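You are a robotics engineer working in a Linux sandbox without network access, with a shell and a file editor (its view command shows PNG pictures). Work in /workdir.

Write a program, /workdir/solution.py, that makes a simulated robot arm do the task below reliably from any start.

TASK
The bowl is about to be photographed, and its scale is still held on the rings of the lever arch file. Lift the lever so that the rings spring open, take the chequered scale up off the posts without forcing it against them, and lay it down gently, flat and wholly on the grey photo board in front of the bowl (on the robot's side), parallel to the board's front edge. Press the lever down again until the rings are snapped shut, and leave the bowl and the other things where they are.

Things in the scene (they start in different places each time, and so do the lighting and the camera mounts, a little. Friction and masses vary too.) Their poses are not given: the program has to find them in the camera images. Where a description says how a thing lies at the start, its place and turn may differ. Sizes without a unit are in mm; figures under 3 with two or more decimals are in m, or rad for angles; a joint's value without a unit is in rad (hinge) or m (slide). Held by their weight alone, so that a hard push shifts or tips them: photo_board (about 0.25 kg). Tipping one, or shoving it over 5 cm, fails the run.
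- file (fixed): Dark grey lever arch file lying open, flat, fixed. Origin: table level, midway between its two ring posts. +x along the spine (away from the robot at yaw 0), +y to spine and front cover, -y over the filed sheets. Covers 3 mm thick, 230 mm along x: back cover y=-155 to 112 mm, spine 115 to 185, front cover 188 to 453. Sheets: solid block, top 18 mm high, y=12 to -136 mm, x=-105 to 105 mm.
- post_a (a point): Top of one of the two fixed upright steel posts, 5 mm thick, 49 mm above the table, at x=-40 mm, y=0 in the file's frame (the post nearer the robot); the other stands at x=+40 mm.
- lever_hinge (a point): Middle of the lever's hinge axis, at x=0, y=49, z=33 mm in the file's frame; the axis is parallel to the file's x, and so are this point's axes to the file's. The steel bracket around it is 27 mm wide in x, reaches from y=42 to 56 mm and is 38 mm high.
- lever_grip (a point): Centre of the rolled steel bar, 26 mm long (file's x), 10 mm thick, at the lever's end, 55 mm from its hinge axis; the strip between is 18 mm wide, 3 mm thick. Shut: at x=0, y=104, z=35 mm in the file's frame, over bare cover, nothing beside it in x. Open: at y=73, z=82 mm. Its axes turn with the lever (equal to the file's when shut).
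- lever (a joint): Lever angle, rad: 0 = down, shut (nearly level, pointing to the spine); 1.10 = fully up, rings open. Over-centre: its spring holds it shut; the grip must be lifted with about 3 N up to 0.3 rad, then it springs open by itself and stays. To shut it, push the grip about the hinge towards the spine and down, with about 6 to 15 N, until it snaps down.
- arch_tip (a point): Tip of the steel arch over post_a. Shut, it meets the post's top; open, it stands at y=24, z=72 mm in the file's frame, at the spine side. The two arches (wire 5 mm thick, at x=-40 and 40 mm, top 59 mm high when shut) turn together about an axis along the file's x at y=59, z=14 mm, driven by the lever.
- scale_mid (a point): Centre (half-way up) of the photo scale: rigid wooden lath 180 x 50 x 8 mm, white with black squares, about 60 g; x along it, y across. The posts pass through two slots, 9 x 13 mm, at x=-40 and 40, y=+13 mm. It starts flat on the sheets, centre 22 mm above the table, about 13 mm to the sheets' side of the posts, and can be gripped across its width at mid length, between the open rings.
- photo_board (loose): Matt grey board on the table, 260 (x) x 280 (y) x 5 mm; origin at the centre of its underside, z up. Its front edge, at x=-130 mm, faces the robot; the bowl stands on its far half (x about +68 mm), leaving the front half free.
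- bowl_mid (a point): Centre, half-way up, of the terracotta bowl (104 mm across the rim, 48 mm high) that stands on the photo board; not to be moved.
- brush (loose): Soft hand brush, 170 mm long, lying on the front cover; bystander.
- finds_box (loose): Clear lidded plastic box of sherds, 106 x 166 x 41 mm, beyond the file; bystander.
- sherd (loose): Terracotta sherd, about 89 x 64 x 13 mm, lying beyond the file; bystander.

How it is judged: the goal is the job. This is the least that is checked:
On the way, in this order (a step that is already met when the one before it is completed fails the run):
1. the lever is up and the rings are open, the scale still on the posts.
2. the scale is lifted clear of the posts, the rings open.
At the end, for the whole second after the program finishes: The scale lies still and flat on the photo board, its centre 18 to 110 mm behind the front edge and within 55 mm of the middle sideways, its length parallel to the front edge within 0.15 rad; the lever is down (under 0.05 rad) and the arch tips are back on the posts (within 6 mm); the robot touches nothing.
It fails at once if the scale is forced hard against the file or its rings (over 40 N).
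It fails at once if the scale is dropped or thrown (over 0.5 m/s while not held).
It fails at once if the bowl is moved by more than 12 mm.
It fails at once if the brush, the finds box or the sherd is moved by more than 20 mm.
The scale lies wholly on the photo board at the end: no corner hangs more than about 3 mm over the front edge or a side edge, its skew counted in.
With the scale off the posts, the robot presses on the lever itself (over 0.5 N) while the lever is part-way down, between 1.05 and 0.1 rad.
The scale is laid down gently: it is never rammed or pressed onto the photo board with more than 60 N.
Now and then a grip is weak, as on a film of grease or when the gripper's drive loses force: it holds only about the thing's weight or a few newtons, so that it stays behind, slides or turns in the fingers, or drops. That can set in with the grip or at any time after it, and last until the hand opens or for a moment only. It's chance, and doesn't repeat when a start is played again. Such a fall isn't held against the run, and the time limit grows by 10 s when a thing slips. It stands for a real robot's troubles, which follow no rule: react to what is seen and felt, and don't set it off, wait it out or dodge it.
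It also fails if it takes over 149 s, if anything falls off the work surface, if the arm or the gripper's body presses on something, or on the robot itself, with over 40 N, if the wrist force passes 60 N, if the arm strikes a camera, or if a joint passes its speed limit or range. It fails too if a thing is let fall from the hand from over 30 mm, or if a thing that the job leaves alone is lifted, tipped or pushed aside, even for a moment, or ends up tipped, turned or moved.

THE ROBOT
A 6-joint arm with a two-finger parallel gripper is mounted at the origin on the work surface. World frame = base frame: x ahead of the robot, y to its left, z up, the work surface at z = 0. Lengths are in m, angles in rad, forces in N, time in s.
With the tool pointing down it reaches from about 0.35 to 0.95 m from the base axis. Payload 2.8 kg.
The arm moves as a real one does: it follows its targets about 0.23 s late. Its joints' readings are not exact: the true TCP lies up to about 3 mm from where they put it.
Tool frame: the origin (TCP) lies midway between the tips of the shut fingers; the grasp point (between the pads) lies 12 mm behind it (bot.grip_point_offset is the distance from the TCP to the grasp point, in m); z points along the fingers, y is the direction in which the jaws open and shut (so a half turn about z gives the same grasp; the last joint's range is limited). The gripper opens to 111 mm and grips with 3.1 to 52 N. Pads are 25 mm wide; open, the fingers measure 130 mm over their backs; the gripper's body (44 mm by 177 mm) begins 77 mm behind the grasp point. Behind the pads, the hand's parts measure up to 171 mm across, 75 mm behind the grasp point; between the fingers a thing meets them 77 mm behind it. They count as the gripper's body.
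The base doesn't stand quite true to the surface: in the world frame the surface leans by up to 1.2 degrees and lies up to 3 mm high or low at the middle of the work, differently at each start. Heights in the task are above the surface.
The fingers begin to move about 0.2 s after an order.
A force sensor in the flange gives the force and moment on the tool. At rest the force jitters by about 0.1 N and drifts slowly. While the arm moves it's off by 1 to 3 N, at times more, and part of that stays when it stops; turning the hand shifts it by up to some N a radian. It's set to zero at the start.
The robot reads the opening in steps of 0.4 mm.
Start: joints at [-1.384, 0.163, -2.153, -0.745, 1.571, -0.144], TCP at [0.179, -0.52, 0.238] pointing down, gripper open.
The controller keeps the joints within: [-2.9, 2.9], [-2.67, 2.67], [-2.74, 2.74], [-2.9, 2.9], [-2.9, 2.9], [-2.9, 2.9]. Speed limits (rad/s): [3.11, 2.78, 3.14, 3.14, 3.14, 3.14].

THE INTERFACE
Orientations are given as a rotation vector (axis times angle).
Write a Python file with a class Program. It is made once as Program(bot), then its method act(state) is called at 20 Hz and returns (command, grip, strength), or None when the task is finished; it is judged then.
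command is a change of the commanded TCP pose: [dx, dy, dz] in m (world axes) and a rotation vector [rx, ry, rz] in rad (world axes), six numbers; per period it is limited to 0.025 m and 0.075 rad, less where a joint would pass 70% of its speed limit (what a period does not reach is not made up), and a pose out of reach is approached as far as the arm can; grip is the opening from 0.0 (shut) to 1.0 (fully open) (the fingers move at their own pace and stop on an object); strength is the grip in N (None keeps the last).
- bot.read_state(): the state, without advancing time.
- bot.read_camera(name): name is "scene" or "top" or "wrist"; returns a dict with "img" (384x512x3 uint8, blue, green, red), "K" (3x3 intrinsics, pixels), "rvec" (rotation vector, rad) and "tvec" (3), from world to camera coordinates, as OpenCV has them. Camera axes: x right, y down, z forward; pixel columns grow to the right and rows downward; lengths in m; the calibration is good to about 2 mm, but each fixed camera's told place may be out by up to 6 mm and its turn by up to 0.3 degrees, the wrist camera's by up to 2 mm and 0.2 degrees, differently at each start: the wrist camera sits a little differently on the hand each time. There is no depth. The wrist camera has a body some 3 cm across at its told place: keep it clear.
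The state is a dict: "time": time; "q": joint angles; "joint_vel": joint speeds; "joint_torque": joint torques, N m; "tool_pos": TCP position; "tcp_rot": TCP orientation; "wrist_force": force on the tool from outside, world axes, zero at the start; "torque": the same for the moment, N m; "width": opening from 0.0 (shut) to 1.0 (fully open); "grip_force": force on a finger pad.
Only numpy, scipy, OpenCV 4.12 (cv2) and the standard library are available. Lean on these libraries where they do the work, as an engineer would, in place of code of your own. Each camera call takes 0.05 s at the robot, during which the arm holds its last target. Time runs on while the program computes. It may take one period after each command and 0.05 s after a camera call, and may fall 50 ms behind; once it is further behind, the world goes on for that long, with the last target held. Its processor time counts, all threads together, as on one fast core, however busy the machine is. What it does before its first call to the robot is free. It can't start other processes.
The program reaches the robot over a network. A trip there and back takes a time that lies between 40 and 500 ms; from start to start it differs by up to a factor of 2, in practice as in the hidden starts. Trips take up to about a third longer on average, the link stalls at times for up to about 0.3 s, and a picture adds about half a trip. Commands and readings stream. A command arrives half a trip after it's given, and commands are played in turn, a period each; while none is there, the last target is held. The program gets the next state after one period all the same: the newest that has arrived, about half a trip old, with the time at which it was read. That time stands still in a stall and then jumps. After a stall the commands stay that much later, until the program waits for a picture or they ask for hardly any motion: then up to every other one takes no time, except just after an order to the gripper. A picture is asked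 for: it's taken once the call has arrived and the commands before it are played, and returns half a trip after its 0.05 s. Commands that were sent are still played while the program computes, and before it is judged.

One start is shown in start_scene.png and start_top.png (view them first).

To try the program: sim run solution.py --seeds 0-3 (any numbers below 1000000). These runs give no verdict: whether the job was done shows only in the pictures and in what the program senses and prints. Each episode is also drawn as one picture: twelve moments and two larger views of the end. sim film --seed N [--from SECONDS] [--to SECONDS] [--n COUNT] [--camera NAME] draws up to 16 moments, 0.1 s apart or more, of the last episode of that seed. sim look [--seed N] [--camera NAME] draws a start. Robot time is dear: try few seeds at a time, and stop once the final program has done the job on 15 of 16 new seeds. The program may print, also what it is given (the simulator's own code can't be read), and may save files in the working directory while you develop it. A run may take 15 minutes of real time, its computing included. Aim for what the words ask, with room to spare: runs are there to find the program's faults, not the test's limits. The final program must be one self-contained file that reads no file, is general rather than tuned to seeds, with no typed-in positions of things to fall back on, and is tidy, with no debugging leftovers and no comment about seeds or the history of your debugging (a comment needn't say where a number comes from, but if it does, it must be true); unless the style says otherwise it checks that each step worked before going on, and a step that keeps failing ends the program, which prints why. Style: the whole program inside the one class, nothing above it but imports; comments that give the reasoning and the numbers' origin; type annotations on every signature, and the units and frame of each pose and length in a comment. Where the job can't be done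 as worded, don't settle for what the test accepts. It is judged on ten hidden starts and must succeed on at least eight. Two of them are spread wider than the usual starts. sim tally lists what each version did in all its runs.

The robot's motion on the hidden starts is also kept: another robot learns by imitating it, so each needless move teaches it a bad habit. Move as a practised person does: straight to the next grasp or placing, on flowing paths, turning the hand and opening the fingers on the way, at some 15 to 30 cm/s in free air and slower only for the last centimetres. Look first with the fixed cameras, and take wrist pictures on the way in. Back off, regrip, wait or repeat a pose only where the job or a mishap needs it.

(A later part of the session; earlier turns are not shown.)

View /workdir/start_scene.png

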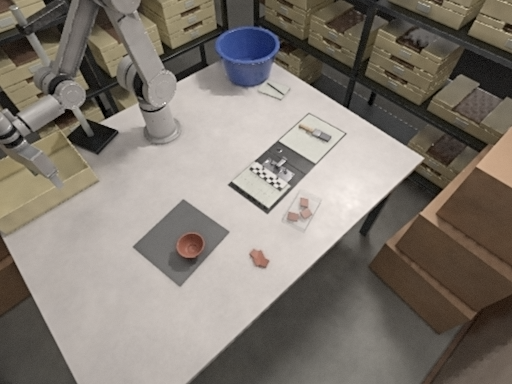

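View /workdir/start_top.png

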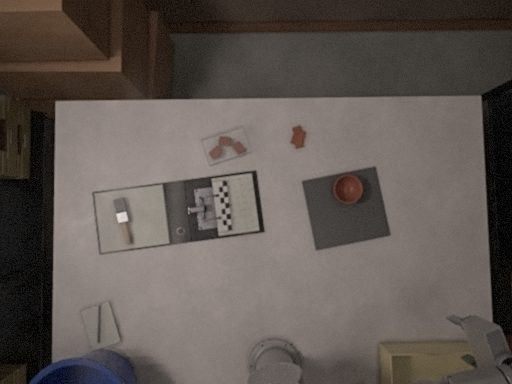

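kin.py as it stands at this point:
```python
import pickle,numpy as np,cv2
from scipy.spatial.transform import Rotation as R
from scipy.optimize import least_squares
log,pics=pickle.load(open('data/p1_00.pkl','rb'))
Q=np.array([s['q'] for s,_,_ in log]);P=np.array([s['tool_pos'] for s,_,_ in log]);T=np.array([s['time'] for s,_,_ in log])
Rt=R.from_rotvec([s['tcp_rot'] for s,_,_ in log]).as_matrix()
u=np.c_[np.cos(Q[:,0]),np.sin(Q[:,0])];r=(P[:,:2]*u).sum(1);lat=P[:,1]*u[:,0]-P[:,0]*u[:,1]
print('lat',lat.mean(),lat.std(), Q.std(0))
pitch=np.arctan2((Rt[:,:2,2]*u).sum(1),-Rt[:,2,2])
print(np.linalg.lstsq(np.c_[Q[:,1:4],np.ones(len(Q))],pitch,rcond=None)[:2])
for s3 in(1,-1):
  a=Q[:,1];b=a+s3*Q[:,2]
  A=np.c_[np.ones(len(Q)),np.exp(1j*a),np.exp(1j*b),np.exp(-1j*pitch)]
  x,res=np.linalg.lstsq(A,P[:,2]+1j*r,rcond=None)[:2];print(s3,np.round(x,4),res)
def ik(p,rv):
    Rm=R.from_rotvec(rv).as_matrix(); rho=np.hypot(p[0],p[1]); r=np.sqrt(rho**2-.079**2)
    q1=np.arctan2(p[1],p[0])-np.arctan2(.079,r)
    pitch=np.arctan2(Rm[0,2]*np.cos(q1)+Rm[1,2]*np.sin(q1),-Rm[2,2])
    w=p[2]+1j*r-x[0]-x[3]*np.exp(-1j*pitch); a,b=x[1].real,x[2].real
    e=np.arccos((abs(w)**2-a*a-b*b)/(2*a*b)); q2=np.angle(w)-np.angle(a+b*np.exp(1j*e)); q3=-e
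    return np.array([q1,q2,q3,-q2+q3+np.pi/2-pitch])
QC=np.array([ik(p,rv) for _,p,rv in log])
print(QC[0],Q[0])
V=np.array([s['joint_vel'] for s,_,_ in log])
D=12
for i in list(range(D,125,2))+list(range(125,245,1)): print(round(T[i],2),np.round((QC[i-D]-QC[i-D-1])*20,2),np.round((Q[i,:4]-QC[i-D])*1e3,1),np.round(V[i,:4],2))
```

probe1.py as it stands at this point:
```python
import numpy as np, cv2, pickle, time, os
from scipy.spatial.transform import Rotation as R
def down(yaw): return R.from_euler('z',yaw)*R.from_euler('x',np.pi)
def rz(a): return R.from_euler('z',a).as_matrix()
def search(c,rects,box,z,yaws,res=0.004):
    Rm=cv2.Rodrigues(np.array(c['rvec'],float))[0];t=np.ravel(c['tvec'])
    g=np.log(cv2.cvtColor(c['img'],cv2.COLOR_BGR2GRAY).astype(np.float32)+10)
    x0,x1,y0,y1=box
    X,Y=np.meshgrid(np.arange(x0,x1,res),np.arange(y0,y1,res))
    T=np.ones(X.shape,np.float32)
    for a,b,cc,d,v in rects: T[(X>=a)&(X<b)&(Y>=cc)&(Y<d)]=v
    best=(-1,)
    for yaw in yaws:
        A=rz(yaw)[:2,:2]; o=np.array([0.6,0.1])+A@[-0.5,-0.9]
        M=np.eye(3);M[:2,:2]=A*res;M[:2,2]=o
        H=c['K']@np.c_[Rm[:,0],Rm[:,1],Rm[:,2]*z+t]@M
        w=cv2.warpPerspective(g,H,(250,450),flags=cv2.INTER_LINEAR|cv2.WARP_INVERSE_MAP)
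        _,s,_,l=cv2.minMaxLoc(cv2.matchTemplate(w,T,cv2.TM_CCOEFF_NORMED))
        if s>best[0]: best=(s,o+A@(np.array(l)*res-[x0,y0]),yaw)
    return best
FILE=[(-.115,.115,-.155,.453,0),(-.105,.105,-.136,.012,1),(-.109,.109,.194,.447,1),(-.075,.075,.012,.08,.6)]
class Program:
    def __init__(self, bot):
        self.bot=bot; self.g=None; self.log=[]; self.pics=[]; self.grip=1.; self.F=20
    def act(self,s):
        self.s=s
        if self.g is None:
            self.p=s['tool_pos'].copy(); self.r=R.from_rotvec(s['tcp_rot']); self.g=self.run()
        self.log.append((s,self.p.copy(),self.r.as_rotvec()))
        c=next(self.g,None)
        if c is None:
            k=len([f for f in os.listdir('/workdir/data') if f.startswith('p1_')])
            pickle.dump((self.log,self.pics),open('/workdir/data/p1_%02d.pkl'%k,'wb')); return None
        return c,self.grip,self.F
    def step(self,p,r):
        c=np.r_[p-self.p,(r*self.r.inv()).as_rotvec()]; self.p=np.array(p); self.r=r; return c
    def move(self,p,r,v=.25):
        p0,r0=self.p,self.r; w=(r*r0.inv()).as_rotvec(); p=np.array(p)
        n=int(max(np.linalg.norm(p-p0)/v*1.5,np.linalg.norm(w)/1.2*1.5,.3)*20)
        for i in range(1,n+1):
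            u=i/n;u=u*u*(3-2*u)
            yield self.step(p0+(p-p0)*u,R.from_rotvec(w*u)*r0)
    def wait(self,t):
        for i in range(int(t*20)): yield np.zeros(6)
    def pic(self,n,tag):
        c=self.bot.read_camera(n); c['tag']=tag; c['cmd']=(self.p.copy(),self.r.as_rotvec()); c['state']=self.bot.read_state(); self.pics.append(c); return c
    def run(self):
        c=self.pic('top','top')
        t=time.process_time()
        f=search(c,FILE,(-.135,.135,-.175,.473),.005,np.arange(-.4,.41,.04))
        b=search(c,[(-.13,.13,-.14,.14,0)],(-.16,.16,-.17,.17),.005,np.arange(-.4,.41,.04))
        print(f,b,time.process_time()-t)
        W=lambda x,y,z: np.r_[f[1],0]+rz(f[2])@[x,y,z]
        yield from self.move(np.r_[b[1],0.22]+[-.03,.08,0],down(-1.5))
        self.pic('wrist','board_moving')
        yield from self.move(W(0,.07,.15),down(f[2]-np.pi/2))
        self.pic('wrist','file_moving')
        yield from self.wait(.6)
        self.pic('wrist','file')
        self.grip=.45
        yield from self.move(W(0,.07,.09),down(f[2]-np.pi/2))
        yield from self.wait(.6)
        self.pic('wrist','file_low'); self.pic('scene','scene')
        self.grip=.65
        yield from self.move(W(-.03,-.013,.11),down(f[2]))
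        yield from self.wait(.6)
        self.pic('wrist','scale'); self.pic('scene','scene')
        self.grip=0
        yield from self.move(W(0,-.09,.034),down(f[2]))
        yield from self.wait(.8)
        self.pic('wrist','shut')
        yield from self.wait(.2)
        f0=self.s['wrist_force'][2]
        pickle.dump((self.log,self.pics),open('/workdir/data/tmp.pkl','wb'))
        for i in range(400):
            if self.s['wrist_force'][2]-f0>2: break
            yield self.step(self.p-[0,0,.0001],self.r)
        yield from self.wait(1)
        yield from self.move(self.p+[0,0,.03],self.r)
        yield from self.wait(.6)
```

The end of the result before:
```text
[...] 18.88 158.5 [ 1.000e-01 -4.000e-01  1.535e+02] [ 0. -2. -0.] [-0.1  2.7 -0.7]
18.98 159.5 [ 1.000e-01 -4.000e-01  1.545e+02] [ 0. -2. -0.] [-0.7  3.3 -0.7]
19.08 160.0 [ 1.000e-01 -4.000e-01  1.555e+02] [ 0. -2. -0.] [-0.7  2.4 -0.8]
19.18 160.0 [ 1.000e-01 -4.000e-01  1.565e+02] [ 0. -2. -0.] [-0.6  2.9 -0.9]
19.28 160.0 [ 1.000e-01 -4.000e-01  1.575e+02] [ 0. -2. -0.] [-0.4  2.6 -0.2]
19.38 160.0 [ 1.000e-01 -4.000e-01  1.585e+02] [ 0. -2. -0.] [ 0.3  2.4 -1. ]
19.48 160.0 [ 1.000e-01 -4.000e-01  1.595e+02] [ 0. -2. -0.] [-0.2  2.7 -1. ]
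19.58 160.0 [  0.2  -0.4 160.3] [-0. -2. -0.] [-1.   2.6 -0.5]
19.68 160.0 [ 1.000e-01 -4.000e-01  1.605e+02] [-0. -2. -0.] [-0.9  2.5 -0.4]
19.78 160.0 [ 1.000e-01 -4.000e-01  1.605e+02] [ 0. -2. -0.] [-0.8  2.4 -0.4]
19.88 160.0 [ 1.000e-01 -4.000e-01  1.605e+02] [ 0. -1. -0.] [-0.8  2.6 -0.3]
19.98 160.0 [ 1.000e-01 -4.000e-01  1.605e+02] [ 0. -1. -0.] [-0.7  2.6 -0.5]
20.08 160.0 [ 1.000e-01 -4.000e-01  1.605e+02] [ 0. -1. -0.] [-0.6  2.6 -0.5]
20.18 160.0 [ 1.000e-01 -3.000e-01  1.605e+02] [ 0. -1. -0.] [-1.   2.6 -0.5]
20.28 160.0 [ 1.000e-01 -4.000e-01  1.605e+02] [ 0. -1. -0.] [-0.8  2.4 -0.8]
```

```bash
cd /workdir; cat > vis.py <<'E'
import pickle,numpy as np,cv2
from scipy.spatial.transform import Rotation as R
from scipy.optimize import least_squares
def pose(p,r=None):
    T=np.eye(4);T[:3,3]=p
    if r is not None:T[:3,:3]=R.from_rotvec(r).as_matrix()
    return T
def view(c):
    g=cv2.cvtColor(c['img'],cv2.COLOR_BGR2GRAY).astype(np.float32)
    return dict(g=cv2.GaussianBlur(g,(0,0),.7),P=c['K']@pose(np.ravel(c['tvec']),np.ravel(c['rvec']))[:3],img=c['img'])
def proj(v,T,X):
    M=v['P']@T;u=X@M[:,:3].T+M[:,3];return u[:,:2]/u[:,2:]
def edges(segs,step):
    X=[];D=[]
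    for a,b in segs:
        a,b=np.array(a)/1e3,np.array(b)/1e3;L=np.linalg.norm(b-a);n=max(2,int(L*1e3/step))
        X.append(a+np.outer((np.arange(n)+1)/(n+1),b-a));D.append(np.tile((b-a)/L,(n,1)))
    return np.vstack(X),np.vstack(D)
def box(x0,x1,y0,y1,z):
    c=[(x0,y0,z),(x1,y0,z),(x1,y1,z),(x0,y1,z)];return [(c[i],c[(i+1)%4]) for i in range(4)]
def measure(v,T,E,reach):
    X,D=E;u=proj(v,T,X);t=proj(v,T,X+1e-4*D)-u;t/=np.linalg.norm(t,axis=1)[:,None]
    n=np.c_[-t[:,1],t[:,0]];s=np.arange(-reach-1,reach+1.01,.5)
    m=(u[:,None]+n[:,None]*s[None,:,None]).astype(np.float32)
    pr=cv2.remap(v['g'],m,None,cv2.INTER_CUBIC,borderValue=np.nan)
    g=np.nan_to_num(pr[:,2:]-pr[:,:-2]);k=np.argmax(g[:,1:-1],1)+1;i=np.arange(len(k))
    a,b,c=g[i,k-1],g[i,k],g[i,k+1];ok=(b>4)&(b>=a)&(b>=c)&(u[:,1]<330)
    d=s[k+1]+.25*(a-c)/np.minimum(a-2*b+c,-1e-6)
    return u+n*d[:,None],n,ok,d
def fit(v,T0,E,sig,reaches):
    x=np.zeros(6);sig=np.array(sig)
    for reach in reaches:
        T=T0@pose(x[:3]*sig[:3],x[3:]*sig[3:]);h,n,ok,_=measure(v,T,E,reach)
        def res(x):
            e=((proj(v,T0@pose(x[:3]*sig[:3],x[3:]*sig[3:]),E[0][ok])-h[ok])*n[ok]).sum(1)/(reach/6)
            return np.r_[np.sign(e)*np.sqrt(np.log1p(e*e)),x]
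        x=least_squares(res,x,method='lm').x
    T=T0@pose(x[:3]*sig[:3],x[3:]*sig[3:]);h,n,ok,d=measure(v,T,E,2)
    return T,np.mean(ok&(abs(d)<.8)),np.median(abs(d[ok]))
def chq(a,b):
    s=[]
    for i in range(9): s+=box(-90+20*i,-70+20*i,*((-25,a) if i%2==0 else (a,b)),4)
    return s
def ortho(v,T,x0,x1,y0,y1,z,res=.25):
    M=v['P']@T;A=np.array([[res,0,x0],[0,-res,y1],[0,0,1e3]])/1e3
    H=np.c_[M[:,0],M[:,1],M[:,2]*z/1e3+M[:,3]]@A
    o=cv2.warpPerspective(v['img'],H,(int((x1-x0)/res),int((y1-y0)/res)),flags=cv2.INTER_CUBIC|cv2.WARP_INVERSE_MAP)
    for y in range(int(np.ceil(y0/10))*10,y1,10): cv2.line(o,(0,int((y1-y)/res)),(12,int((y1-y)/res)),(0,0,255));cv2.putText(o,str(y),(14,int((y1-y)/res)+4),0,.4,(0,0,255))
    for x in range(int(np.ceil(x0/10))*10,x1,10): cv2.line(o,(int((x-x0)/res),0),(int((x-x0)/res),12),(0,0,255));cv2.putText(o,str(x),(int((x-x0)/res)-10,24),0,.4,(0,0,255))
    return o
if __name__=='__main__':
    log,pics=pickle.load(open('data/p1_00.pkl','rb'))
    F=pose([.5839,.1063,0],[0,0,-.2]);S0=F@pose([0,-.013,.022])
    for c in pics:
        if c['tag'] not in('file_moving','file','file_low','scale'):continue
        v=view(c);E=edges(chq(-10.5,4),4)
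        if c['tag']=='file_moving': S0,_,_=fit(v,S0,E,[.01,.01,.005,.01,.01,.03],[14,10,6,3])
        T,q,e=fit(v,S0,E,[.01,.01,.01,.03,.03,.03],[4,3,2,2])
        print(c['tag'],np.round(T[:3,3]*1e3,2),np.round(R.from_matrix(T[:3,:3]).as_rotvec(),4),q,e)
        h,n,ok,d=measure(v,T,E,3)
        print([ (y,round(float(np.median(d[ok&(abs(E[0][:,1]*1e3-y)<.01)&(E[1][:,0]==sg)])),2)) for y,sg in((-25,1),(-10.5,1),(-10.5,-1),(4,-1))])
        if c['tag']=='file': cv2.imwrite('t.png',np.vstack([ortho(v,T,-130,130,-50,40,4),ortho(v,T@pose([0,.013,-.022]),-130,130,0,220,4)]))
E
python3 vis.py
python3 - <<'E'
import cv2,numpy as np,glob
f=sorted(glob.glob('/workdir/pics/look_*'),key=lambda s:int(s.split('_')[-1][:-4]))[-24:]
im=[cv2.imread(k).astype(np.float32) for k in f]
i=im[5].astype(np.uint8)
o=np.hstack([i[205:345,115:195],i[205:345,415:512]])
cv2.imwrite('/workdir/t2.png',cv2.resize(o,None,fx=8,fy=8,interpolation=cv2.INTER_CUBIC))
E
```

View /workdir/t.png

View /workdir/t2.png

```text
file_moving [575.75  95.69  26.42] [-0.0069 -0.0027 -0.2032] 0.875 0.2913931608200073
[(-25, 0.27), (-10.5, -0.26), (-10.5, -0.74), (4, 0.16)]
file [575.85  95.66  27.15] [-0.0191 -0.0093 -0.2014] 0.9779411764705882 0.22742800414562225
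[(-25, 0.14), (-10.5, -0.15), (-10.5, -0.62), (4, 0.16)]
file_low [575.57  95.56  27.06] [-0.0203 -0.0081 -0.2014] 0.9191176470588235 0.342040479183197
[(-25, 0.49), (-10.5, -0.24), (-10.5, -0.38), (4, 0.5)]
scale [574.63  93.82  27.49] [-0.0295 -0.0036 -0.2017] 0.9264705882352942 0.33631759136915207
[(-25, 0.14), (-10.5, -0.24), (-10.5, -0.5), (4, 0.27)]
```

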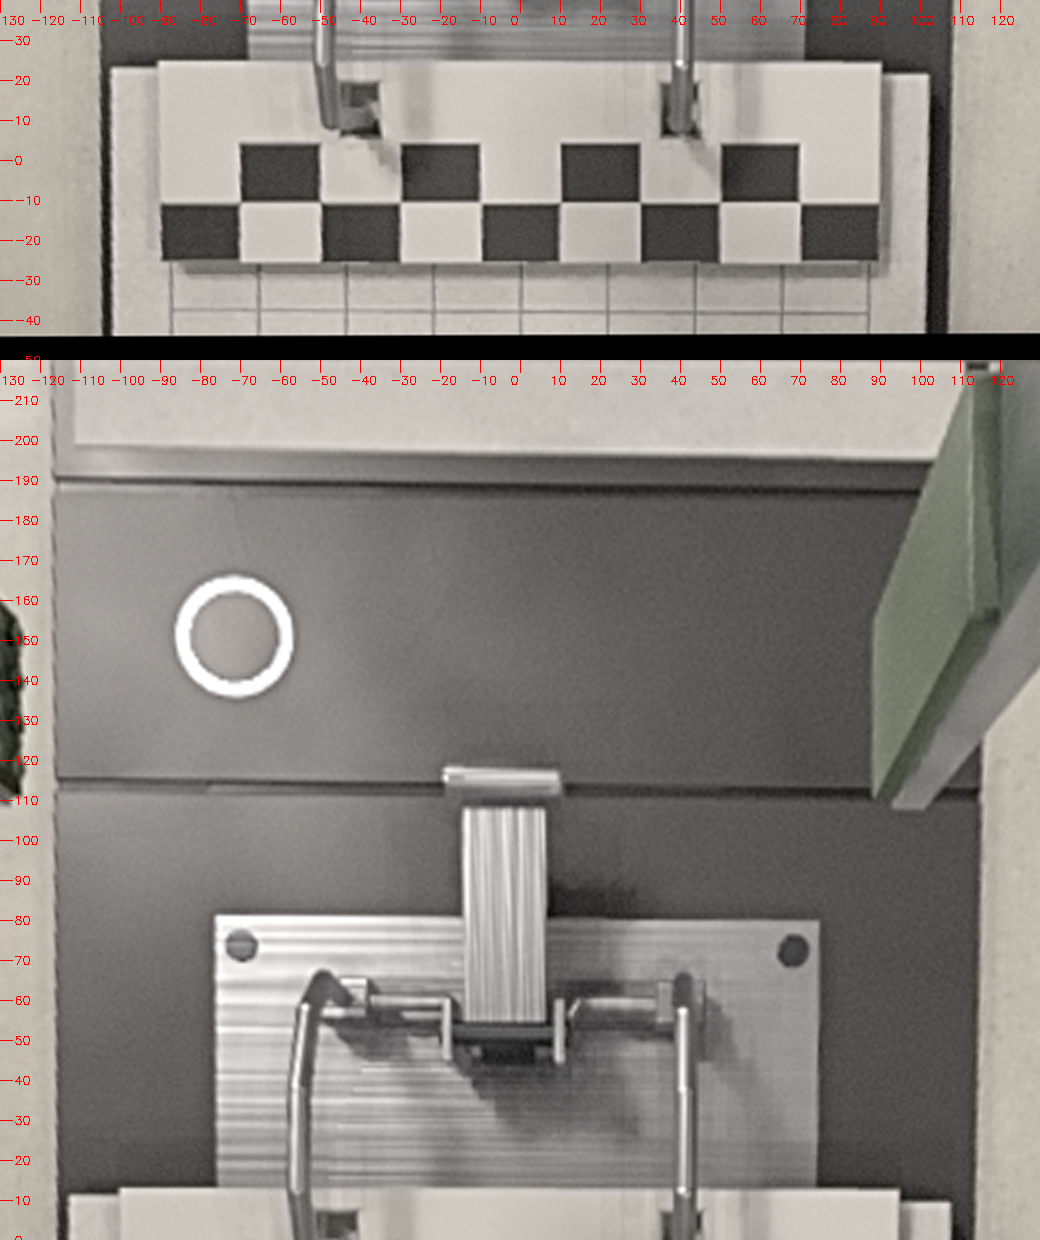

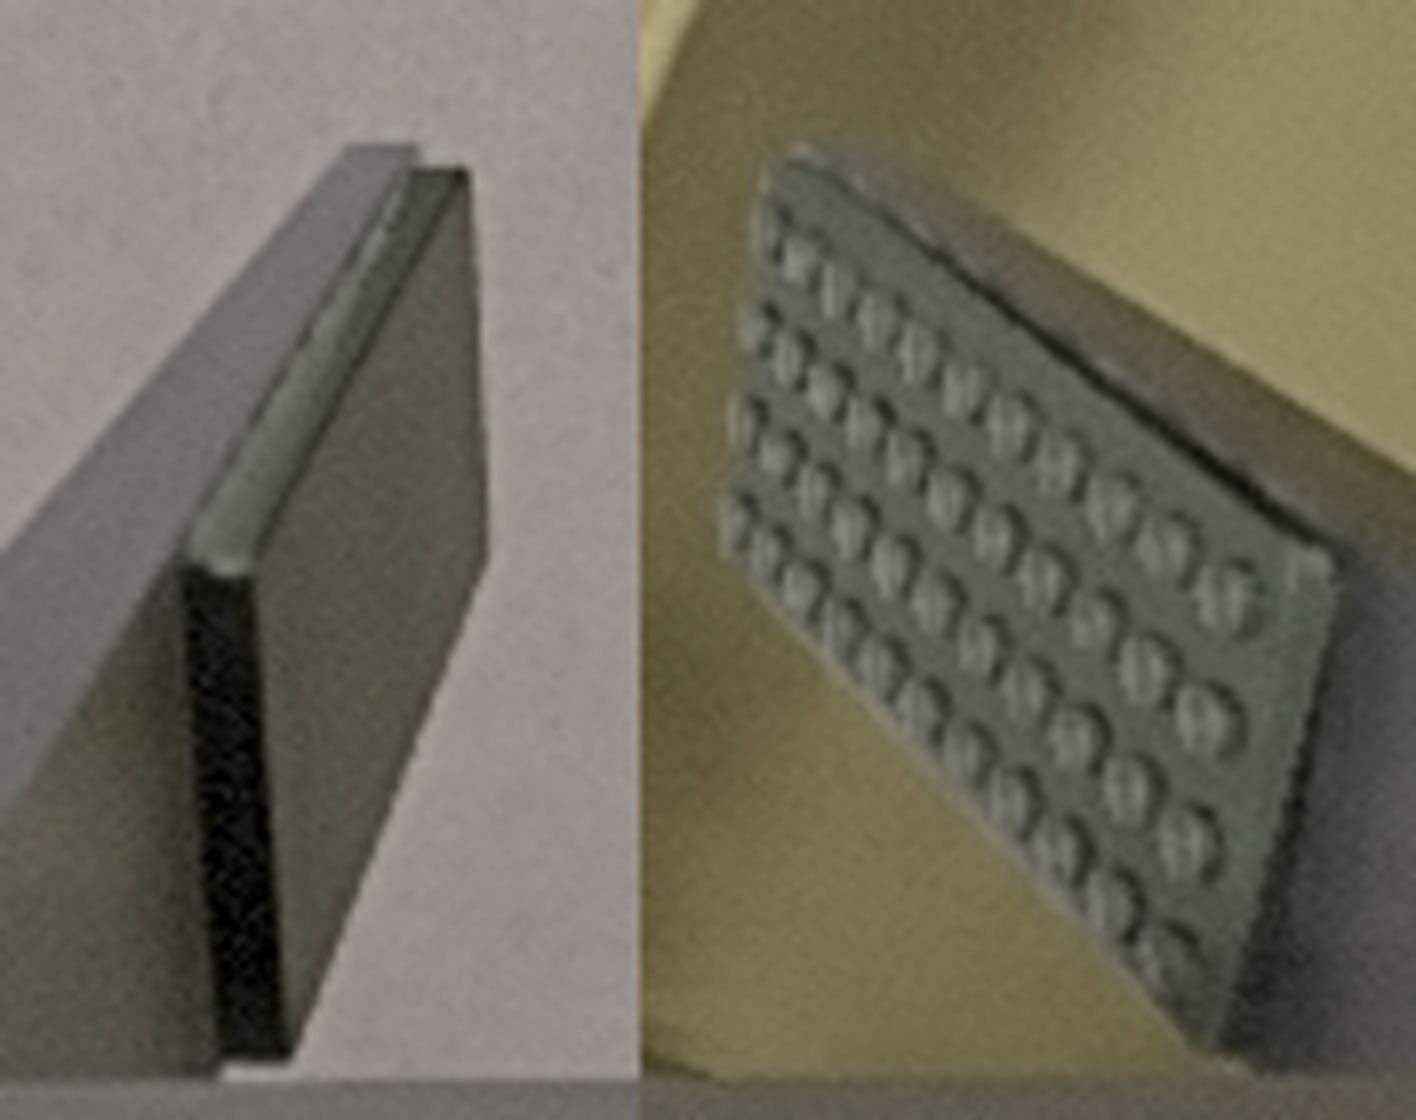

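```bash
cd /workdir; cat > fing.py <<'E'
from vis import *
import glob
d=pickle.load(open('data/s0_01.pkl','rb'));c=d['wrist'];s=d['state']
TW=pose(s['tool_pos'],s['tcp_rot']);CT=pose(np.ravel(c['tvec']),np.ravel(c['rvec']))@TW;K=c['K']
np.set_printoptions(suppress=True,precision=5,linewidth=150);print(np.linalg.inv(CT),K,R.from_matrix(np.linalg.inv(CT)[:3,:3]).as_rotvec())
TC=np.linalg.inv(CT)
def bp(p,ax,val):
    u=np.array([(p[0]+.5)/8-.5+(115 if p[0]<640 else 335),(p[1]+.5)/8-.5+205,1]);r=TC[:3,:3]@np.linalg.solve(K,u)
    return np.round(TC[:3,3]*1e3+r*(val-TC[ax,3]*1e3)/r[ax],1)
for p in[(470,170),(490,560),(290,1055),(255,565)]:print(bp(p,1,-55.5))
for p in[(775,170),(720,545),(1205,1050),(1335,570)]:print(bp(p,1,55.5))
for p in[(345,145),(0,555),(830,145),(1416,475)]:print(bp(p,0,13.5))
print(bp((300,1080),0,22),bp((1200,1080),0,22))
E
python3 fing.py; sed -i 's/chq(-10.5,4)/chq(-10,5)/; s/(-10.5,1),(-10.5,-1),(4,-1)/(-10,1),(-10,-1),(5,-1)/' vis.py; python3 vis.py
```

```text
[[-0.00074 -0.96988 -0.24358  0.06795]
 [ 1.      -0.00096  0.00078 -0.02354]
 [-0.00099 -0.24357  0.96988 -0.16249]
 [ 0.       0.       0.       1.     ]] [[392.78456   0.      249.69408]
 [  0.      392.78456 187.19523]
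 [  0.        0.        1.     ]] [-0.19389 -0.19248  1.56301]
[ 12.1 -55.5  -6.4]
[-10.3 -55.5  -6.4]
[ -9.9 -55.5 -50.9]
[ 11.8 -55.5 -50.9]
[10.1 55.5 -1.2]
[-12.7  55.5  -0. ]
[-12.5  55.5 -46.9]
[ 10.9  55.5 -49.8]
[ 13.5 -61.9  -6.6]
[ 13.5 -64.4 -53.4]
[13.5 55.4 -6.9]
[ 13.5  60.3 -46.8]
[ 22.  -41.9 -97.6] [ 22.   20.8 -97.7]
file_moving [575.61  95.07  26.38] [ 0.0426 -0.0029 -0.2034] 0.8823529411764706 0.30666451156139374
[(-25, -0.78), (-10, -0.69), (-10, -0.3), (5, -0.1)]
file [575.72  95.29  26.74] [ 0.0828 -0.0004 -0.2017] 0.9411764705882353 0.2844303175806999
[(-25, -0.28), (-10, -0.36), (-10, -0.42), (5, -0.11)]
file_low [575.48  95.12  26.88] [ 0.0371 -0.0045 -0.2029] 0.9485294117647058 0.2518029361963272
[(-25, -0.3), (-10, -0.45), (-10, -0.22), (5, -0.07)]
scale [574.36  93.34  26.62] [ 0.0526  0.0014 -0.2038] 0.9191176470588235 0.27405157685279846
[(-25, -0.15), (-10, -0.4), (-10, -0.31), (5, -0.05)]
```

```bash
cd /workdir; sed -i 's/g=cv2.cvtColor(c\[.img.\],cv2.COLOR_BGR2GRAY).astype(np.float32)/g=c["img"].astype(np.float32)@np.float32([0,.3,.7])/' vis.py; cat >> fing.py <<'E'
f=sorted(glob.glob('/workdir/pics/look_*'),key=lambda s:int(s.split('_')[-1][:-4]))[-24:]
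vs=[view(dict(img=cv2.imread(k),K=K,rvec=R.from_matrix(CT[:3,:3]).as_rotvec(),tvec=CT[:3,3])) for k in f]
segs=np.array([[(-11,-55.5,-4),(11,-55.5,-4)],[(-11,-55.5,-48),(-11,-55.5,-4)],[(13,-61,-4),(13,-63.5,-48)],
 [(11,55.5,-4),(-11,55.5,-4)],[(-11,55.5,-4),(-11,55.5,-48)],[(13,62,-48),(13,59,-4)]],float)
def build(): return edges(segs,2)
for it in range(6):
    E=build();idx=np.concatenate([[k]*len(edges([s],2)[0]) for k,s in enumerate(segs)])
    out=[];Ts=[]
    for v in vs:
        T,q,e=fit(v,TC,(E[0]@CT[:3,:3].T+CT[:3,3],E[1]@CT[:3,:3].T),[.0012]*3+[.002]*3,[8,5,3,2]);T=T@CT
        h,n,ok,dd=measure(v,T,E,4 if it<2 else 2);out.append(np.where(ok,dd,np.nan));Ts.append(np.r_[T[:3,3]*1e3,R.from_matrix(T[:3,:3]).as_rotvec()*1e3,q,e])
    Ts=np.array(Ts);out=np.array(out);print(Ts.mean(0),Ts.std(0))
    print([(round(np.nanmedian(out[:,idx==k]),2),round(np.mean(np.isfinite(out[:,idx==k])),2)) for k in range(6)])
    M=pose(Ts[:,:3].mean(0)/1e3,Ts[:,3:6].mean(0)/1e3)
    m=np.nanmedian(out,0)
    if it==5:break
    for k in range(6):
        X=E[0][idx==k];u=proj(vs[0],M,X);h,n,_,_=measure(vs[0],M,(X,E[1][idx==k]),2);mm=np.nan_to_num(m[idx==k]);tgt=u+n*mm[:,None]
        ax=[2,0,1,2,0,1][k]
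        def res(z):
            s=segs[k].copy();s[:,ax]+=z;w=np.linspace(0,1,len(X)+2)[1:-1,None]
            return np.r_[((proj(vs[0],np.eye(4),(s[0]*(1-w)+s[1]*w)/1e3)-tgt)*n).sum(1),(z[0]-z[1])*(10 if ax==2 else 0)]
        segs[k][:,ax]+=least_squares(res,[0.,0.]).x
print(np.round(segs,1).tolist());print(np.round(Ts,2))
ims=[]
for v,t in zip(vs,Ts):
    T=pose(t[:3]/1e3,t[3:6]/1e3);o=cv2.resize(v['img'],None,fx=2,fy=2)
    for u in proj(v,T,E[0]): cv2.circle(o,tuple(np.round(u*2+.5).astype(int)),0,(0,0,255))
    ims.append(np.hstack([o[410:690,210:390],o[410:690,830:]]))
cv2.imwrite('t2.png',np.vstack([np.hstack(ims[i:i+4]) for i in range(0,24,4)]))
E
python3 fing.py
```

View /workdir/t2.png

```text
[[-0.00074 -0.96988 -0.24358  0.06795]
 [ 1.      -0.00096  0.00078 -0.02354]
 [-0.00099 -0.24357  0.96988 -0.16249]
 [ 0.       0.       0.       1.     ]] [[392.78456   0.      249.69408]
 [  0.      392.78456 187.19523]
 [  0.        0.        1.     ]] [-0.19389 -0.19248  1.56301]
[ 12.1 -55.5  -6.4]
[-10.3 -55.5  -6.4]
[ -9.9 -55.5 -50.9]
[ 11.8 -55.5 -50.9]
[10.1 55.5 -1.2]
[-12.7  55.5  -0. ]
[-12.5  55.5 -46.9]
[ 10.9  55.5 -49.8]
[ 13.5 -61.9  -6.6]
[ 13.5 -64.4 -53.4]
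[13.5 55.4 -6.9]
[ 13.5  60.3 -46.8]
[ 22.  -41.9 -97.6] [ 22.   20.8 -97.7]
[ 0.88382  0.47454  1.70192 -1.30654  1.09809  1.06828  0.58409  0.23875] [0.92228 0.74119 1.13474 1.5217  0.69561 1.96983 0.04242 0.07387]
[(np.float64(-0.02), np.float64(0.98)), (np.float64(1.14), np.float64(0.99)), (np.float64(0.14), np.float64(0.92)), (np.float64(0.0), np.float64(0.92)), (np.float64(0.65), np.float64(0.92)), (np.float64(0.03), np.float64(0.88))]
[ 0.10469 -0.04241  0.16972 -1.01193  1.22631  1.90943  0.76061  0.1288 ] [0.92814 0.74125 1.05089 1.41025 0.63325 1.34539 0.07309 0.02457]
[(np.float64(-0.0), np.float64(0.99)), (np.float64(0.11), np.float64(0.92)), (np.float64(0.11), np.float64(0.92)), (np.float64(-0.07), np.float64(0.92)), (np.float64(0.47), np.float64(0.9)), (np.float64(0.01), np.float64(0.85))]
[-0.00004 -0.00519  0.04961  0.00866  0.09839 -0.11638  0.7625   0.08961] [0.92903 0.74182 1.08348 1.43611 0.8152  1.42006 0.07179 0.01392]
[(np.float64(-0.0), np.float64(0.98)), (np.float64(0.0), np.float64(0.92)), (np.float64(-0.0), np.float64(0.91)), (np.float64(-0.02), np.float64(0.9)), (np.float64(0.12), np.float64(0.72)), (np.float64(0.01), np.float64(0.85))]
[ 0.00767  0.00006  0.01871  0.31482 -0.07526 -0.00486  0.7697   0.09119] [0.92913 0.74288 1.07193 1.44063 0.88896 1.36245 0.06806 0.01267]
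[(np.float64(0.01), np.float64(0.98)), (np.float64(-0.0), np.float64(0.92)), (np.float64(0.0), np.float64(0.91)), (np.float64(0.0), np.float64(0.91)), (np.float64(-0.4), np.float64(0.75)), (np.float64(-0.01), np.float64(0.86))]
[0.00762 0.00346 0.0045  0.21897 0.00792 0.03443 0.77121 0.09119] [0.92874 0.73956 1.05141 1.44705 0.84288 1.31217 0.06862 0.01215]
[(np.float64(0.0), np.float64(0.98)), (np.float64(-0.0), np.float64(0.92)), (np.float64(-0.0), np.float64(0.91)), (np.float64(0.01), np.float64(0.91)), (np.float64(-0.38), np.float64(0.76)), (np.float64(-0.02), np.float64(0.86))]
[ 0.00619  0.00263  0.01193  0.34979 -0.22201  0.0362   0.77652  0.08937] [0.92853 0.74428 1.08436 1.42805 0.88295 1.32638 0.07225 0.01086]
[(np.float64(0.0), np.float64(0.98)), (np.float64(-0.0), np.float64(0.92)), (np.float64(-0.0), np.float64(0.91)), (np.float64(0.01), np.float64(0.9)), (np.float64(-0.27), np.float64(0.76)), (np.float64(-0.02), np.float64(0.85))]
[[[-11.0, -55.5, 0.1], [11.0, -55.5, 0.1]], [[-12.0, -55.5, -48.0], [-12.1, -55.5, -4.0]], [[13.0, -61.7, -4.0], [13.0, -64.3, -48.0]], [[11.0, 55.5, -3.3], [-11.0, 55.5, -3.3]], [[-7.8, 55.5, -4.0], [-11.5, 55.5, -48.0]], [[13.0, 63.5, -48.0], [13.0, 61.1, -4.0]]]
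[[ 0.01  0.08 -0.35  1.03 -1.15 -1.15  0.81  0.08]
 [ 0.73  0.29 -1.12 -1.33 -0.18  1.23  0.78  0.08]
 [-0.5   0.45 -0.08  0.11  0.21  0.26  0.79  0.08]
 [-0.52  0.32 -1.74 -1.18 -1.46  0.99  0.53  0.1 ]
 [ 1.55 -1.54  0.93  2.12 -0.16 -1.96  0.82  0.11]
 [-0.69 -1.1  -0.66  1.43  1.04 -0.04  0.78  0.1 ]
 [-1.67 -0.42 -0.13  1.39 -1.74  0.67  0.81  0.08]
 [ 0.12  1.25  1.18 -0.28 -0.52 -1.26  0.78  0.08]
 [ 1.06 -0.62 -0.11 -1.67  2.5   2.11  0.77  0.08]
 [-0.93  0.35 -1.4   1.3  -0.47 -0.41  0.75  0.08]
 [-1.07  0.01  1.36  2.52  0.64 -1.27  0.78  0.09]
 [ 0.89  1.53  0.11 -2.   -0.42  1.36  0.8   0.09]
 [ 0.07 -0.24 -0.58  0.91 -0.56  1.17  0.79  0.09]
 [ 1.68 -0.03  0.76  1.55 -0.13  0.51  0.84  0.1 ]
 [-1.09 -0.56 -0.9  -1.36 -0.22  1.16  0.74  0.07]
 [-1.17  0.4   1.83  2.34 -0.87 -1.53  0.83  0.11]
 [ 0.33  0.87  0.64  0.71 -0.17  0.5   0.81  0.1 ]
 [-0.5  -0.46  1.75  0.78  0.1  -0.41  0.85  0.07]
 [-0.9   0.53 -1.09 -1.02 -0.15  2.43  0.76  0.08]
 [ 0.71  0.82  0.37  1.77 -1.04 -2.08  0.81  0.09]
 [-0.29 -1.37  1.99  2.27 -0.55 -2.74  0.83  0.1 ]
 [ 1.    0.11 -1.71 -1.41 -0.99  0.81  0.79  0.09]
 [-0.03 -0.61 -0.69 -0.6   1.15 -0.07  0.82  0.08]
 [ 1.36  0.02 -0.06 -0.98 -0.22  0.58  0.58  0.1 ]]
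/workdir/fing.py:28: RuntimeWarning: All-NaN slice encountered
  m=np.nanmedian(out,0)
```

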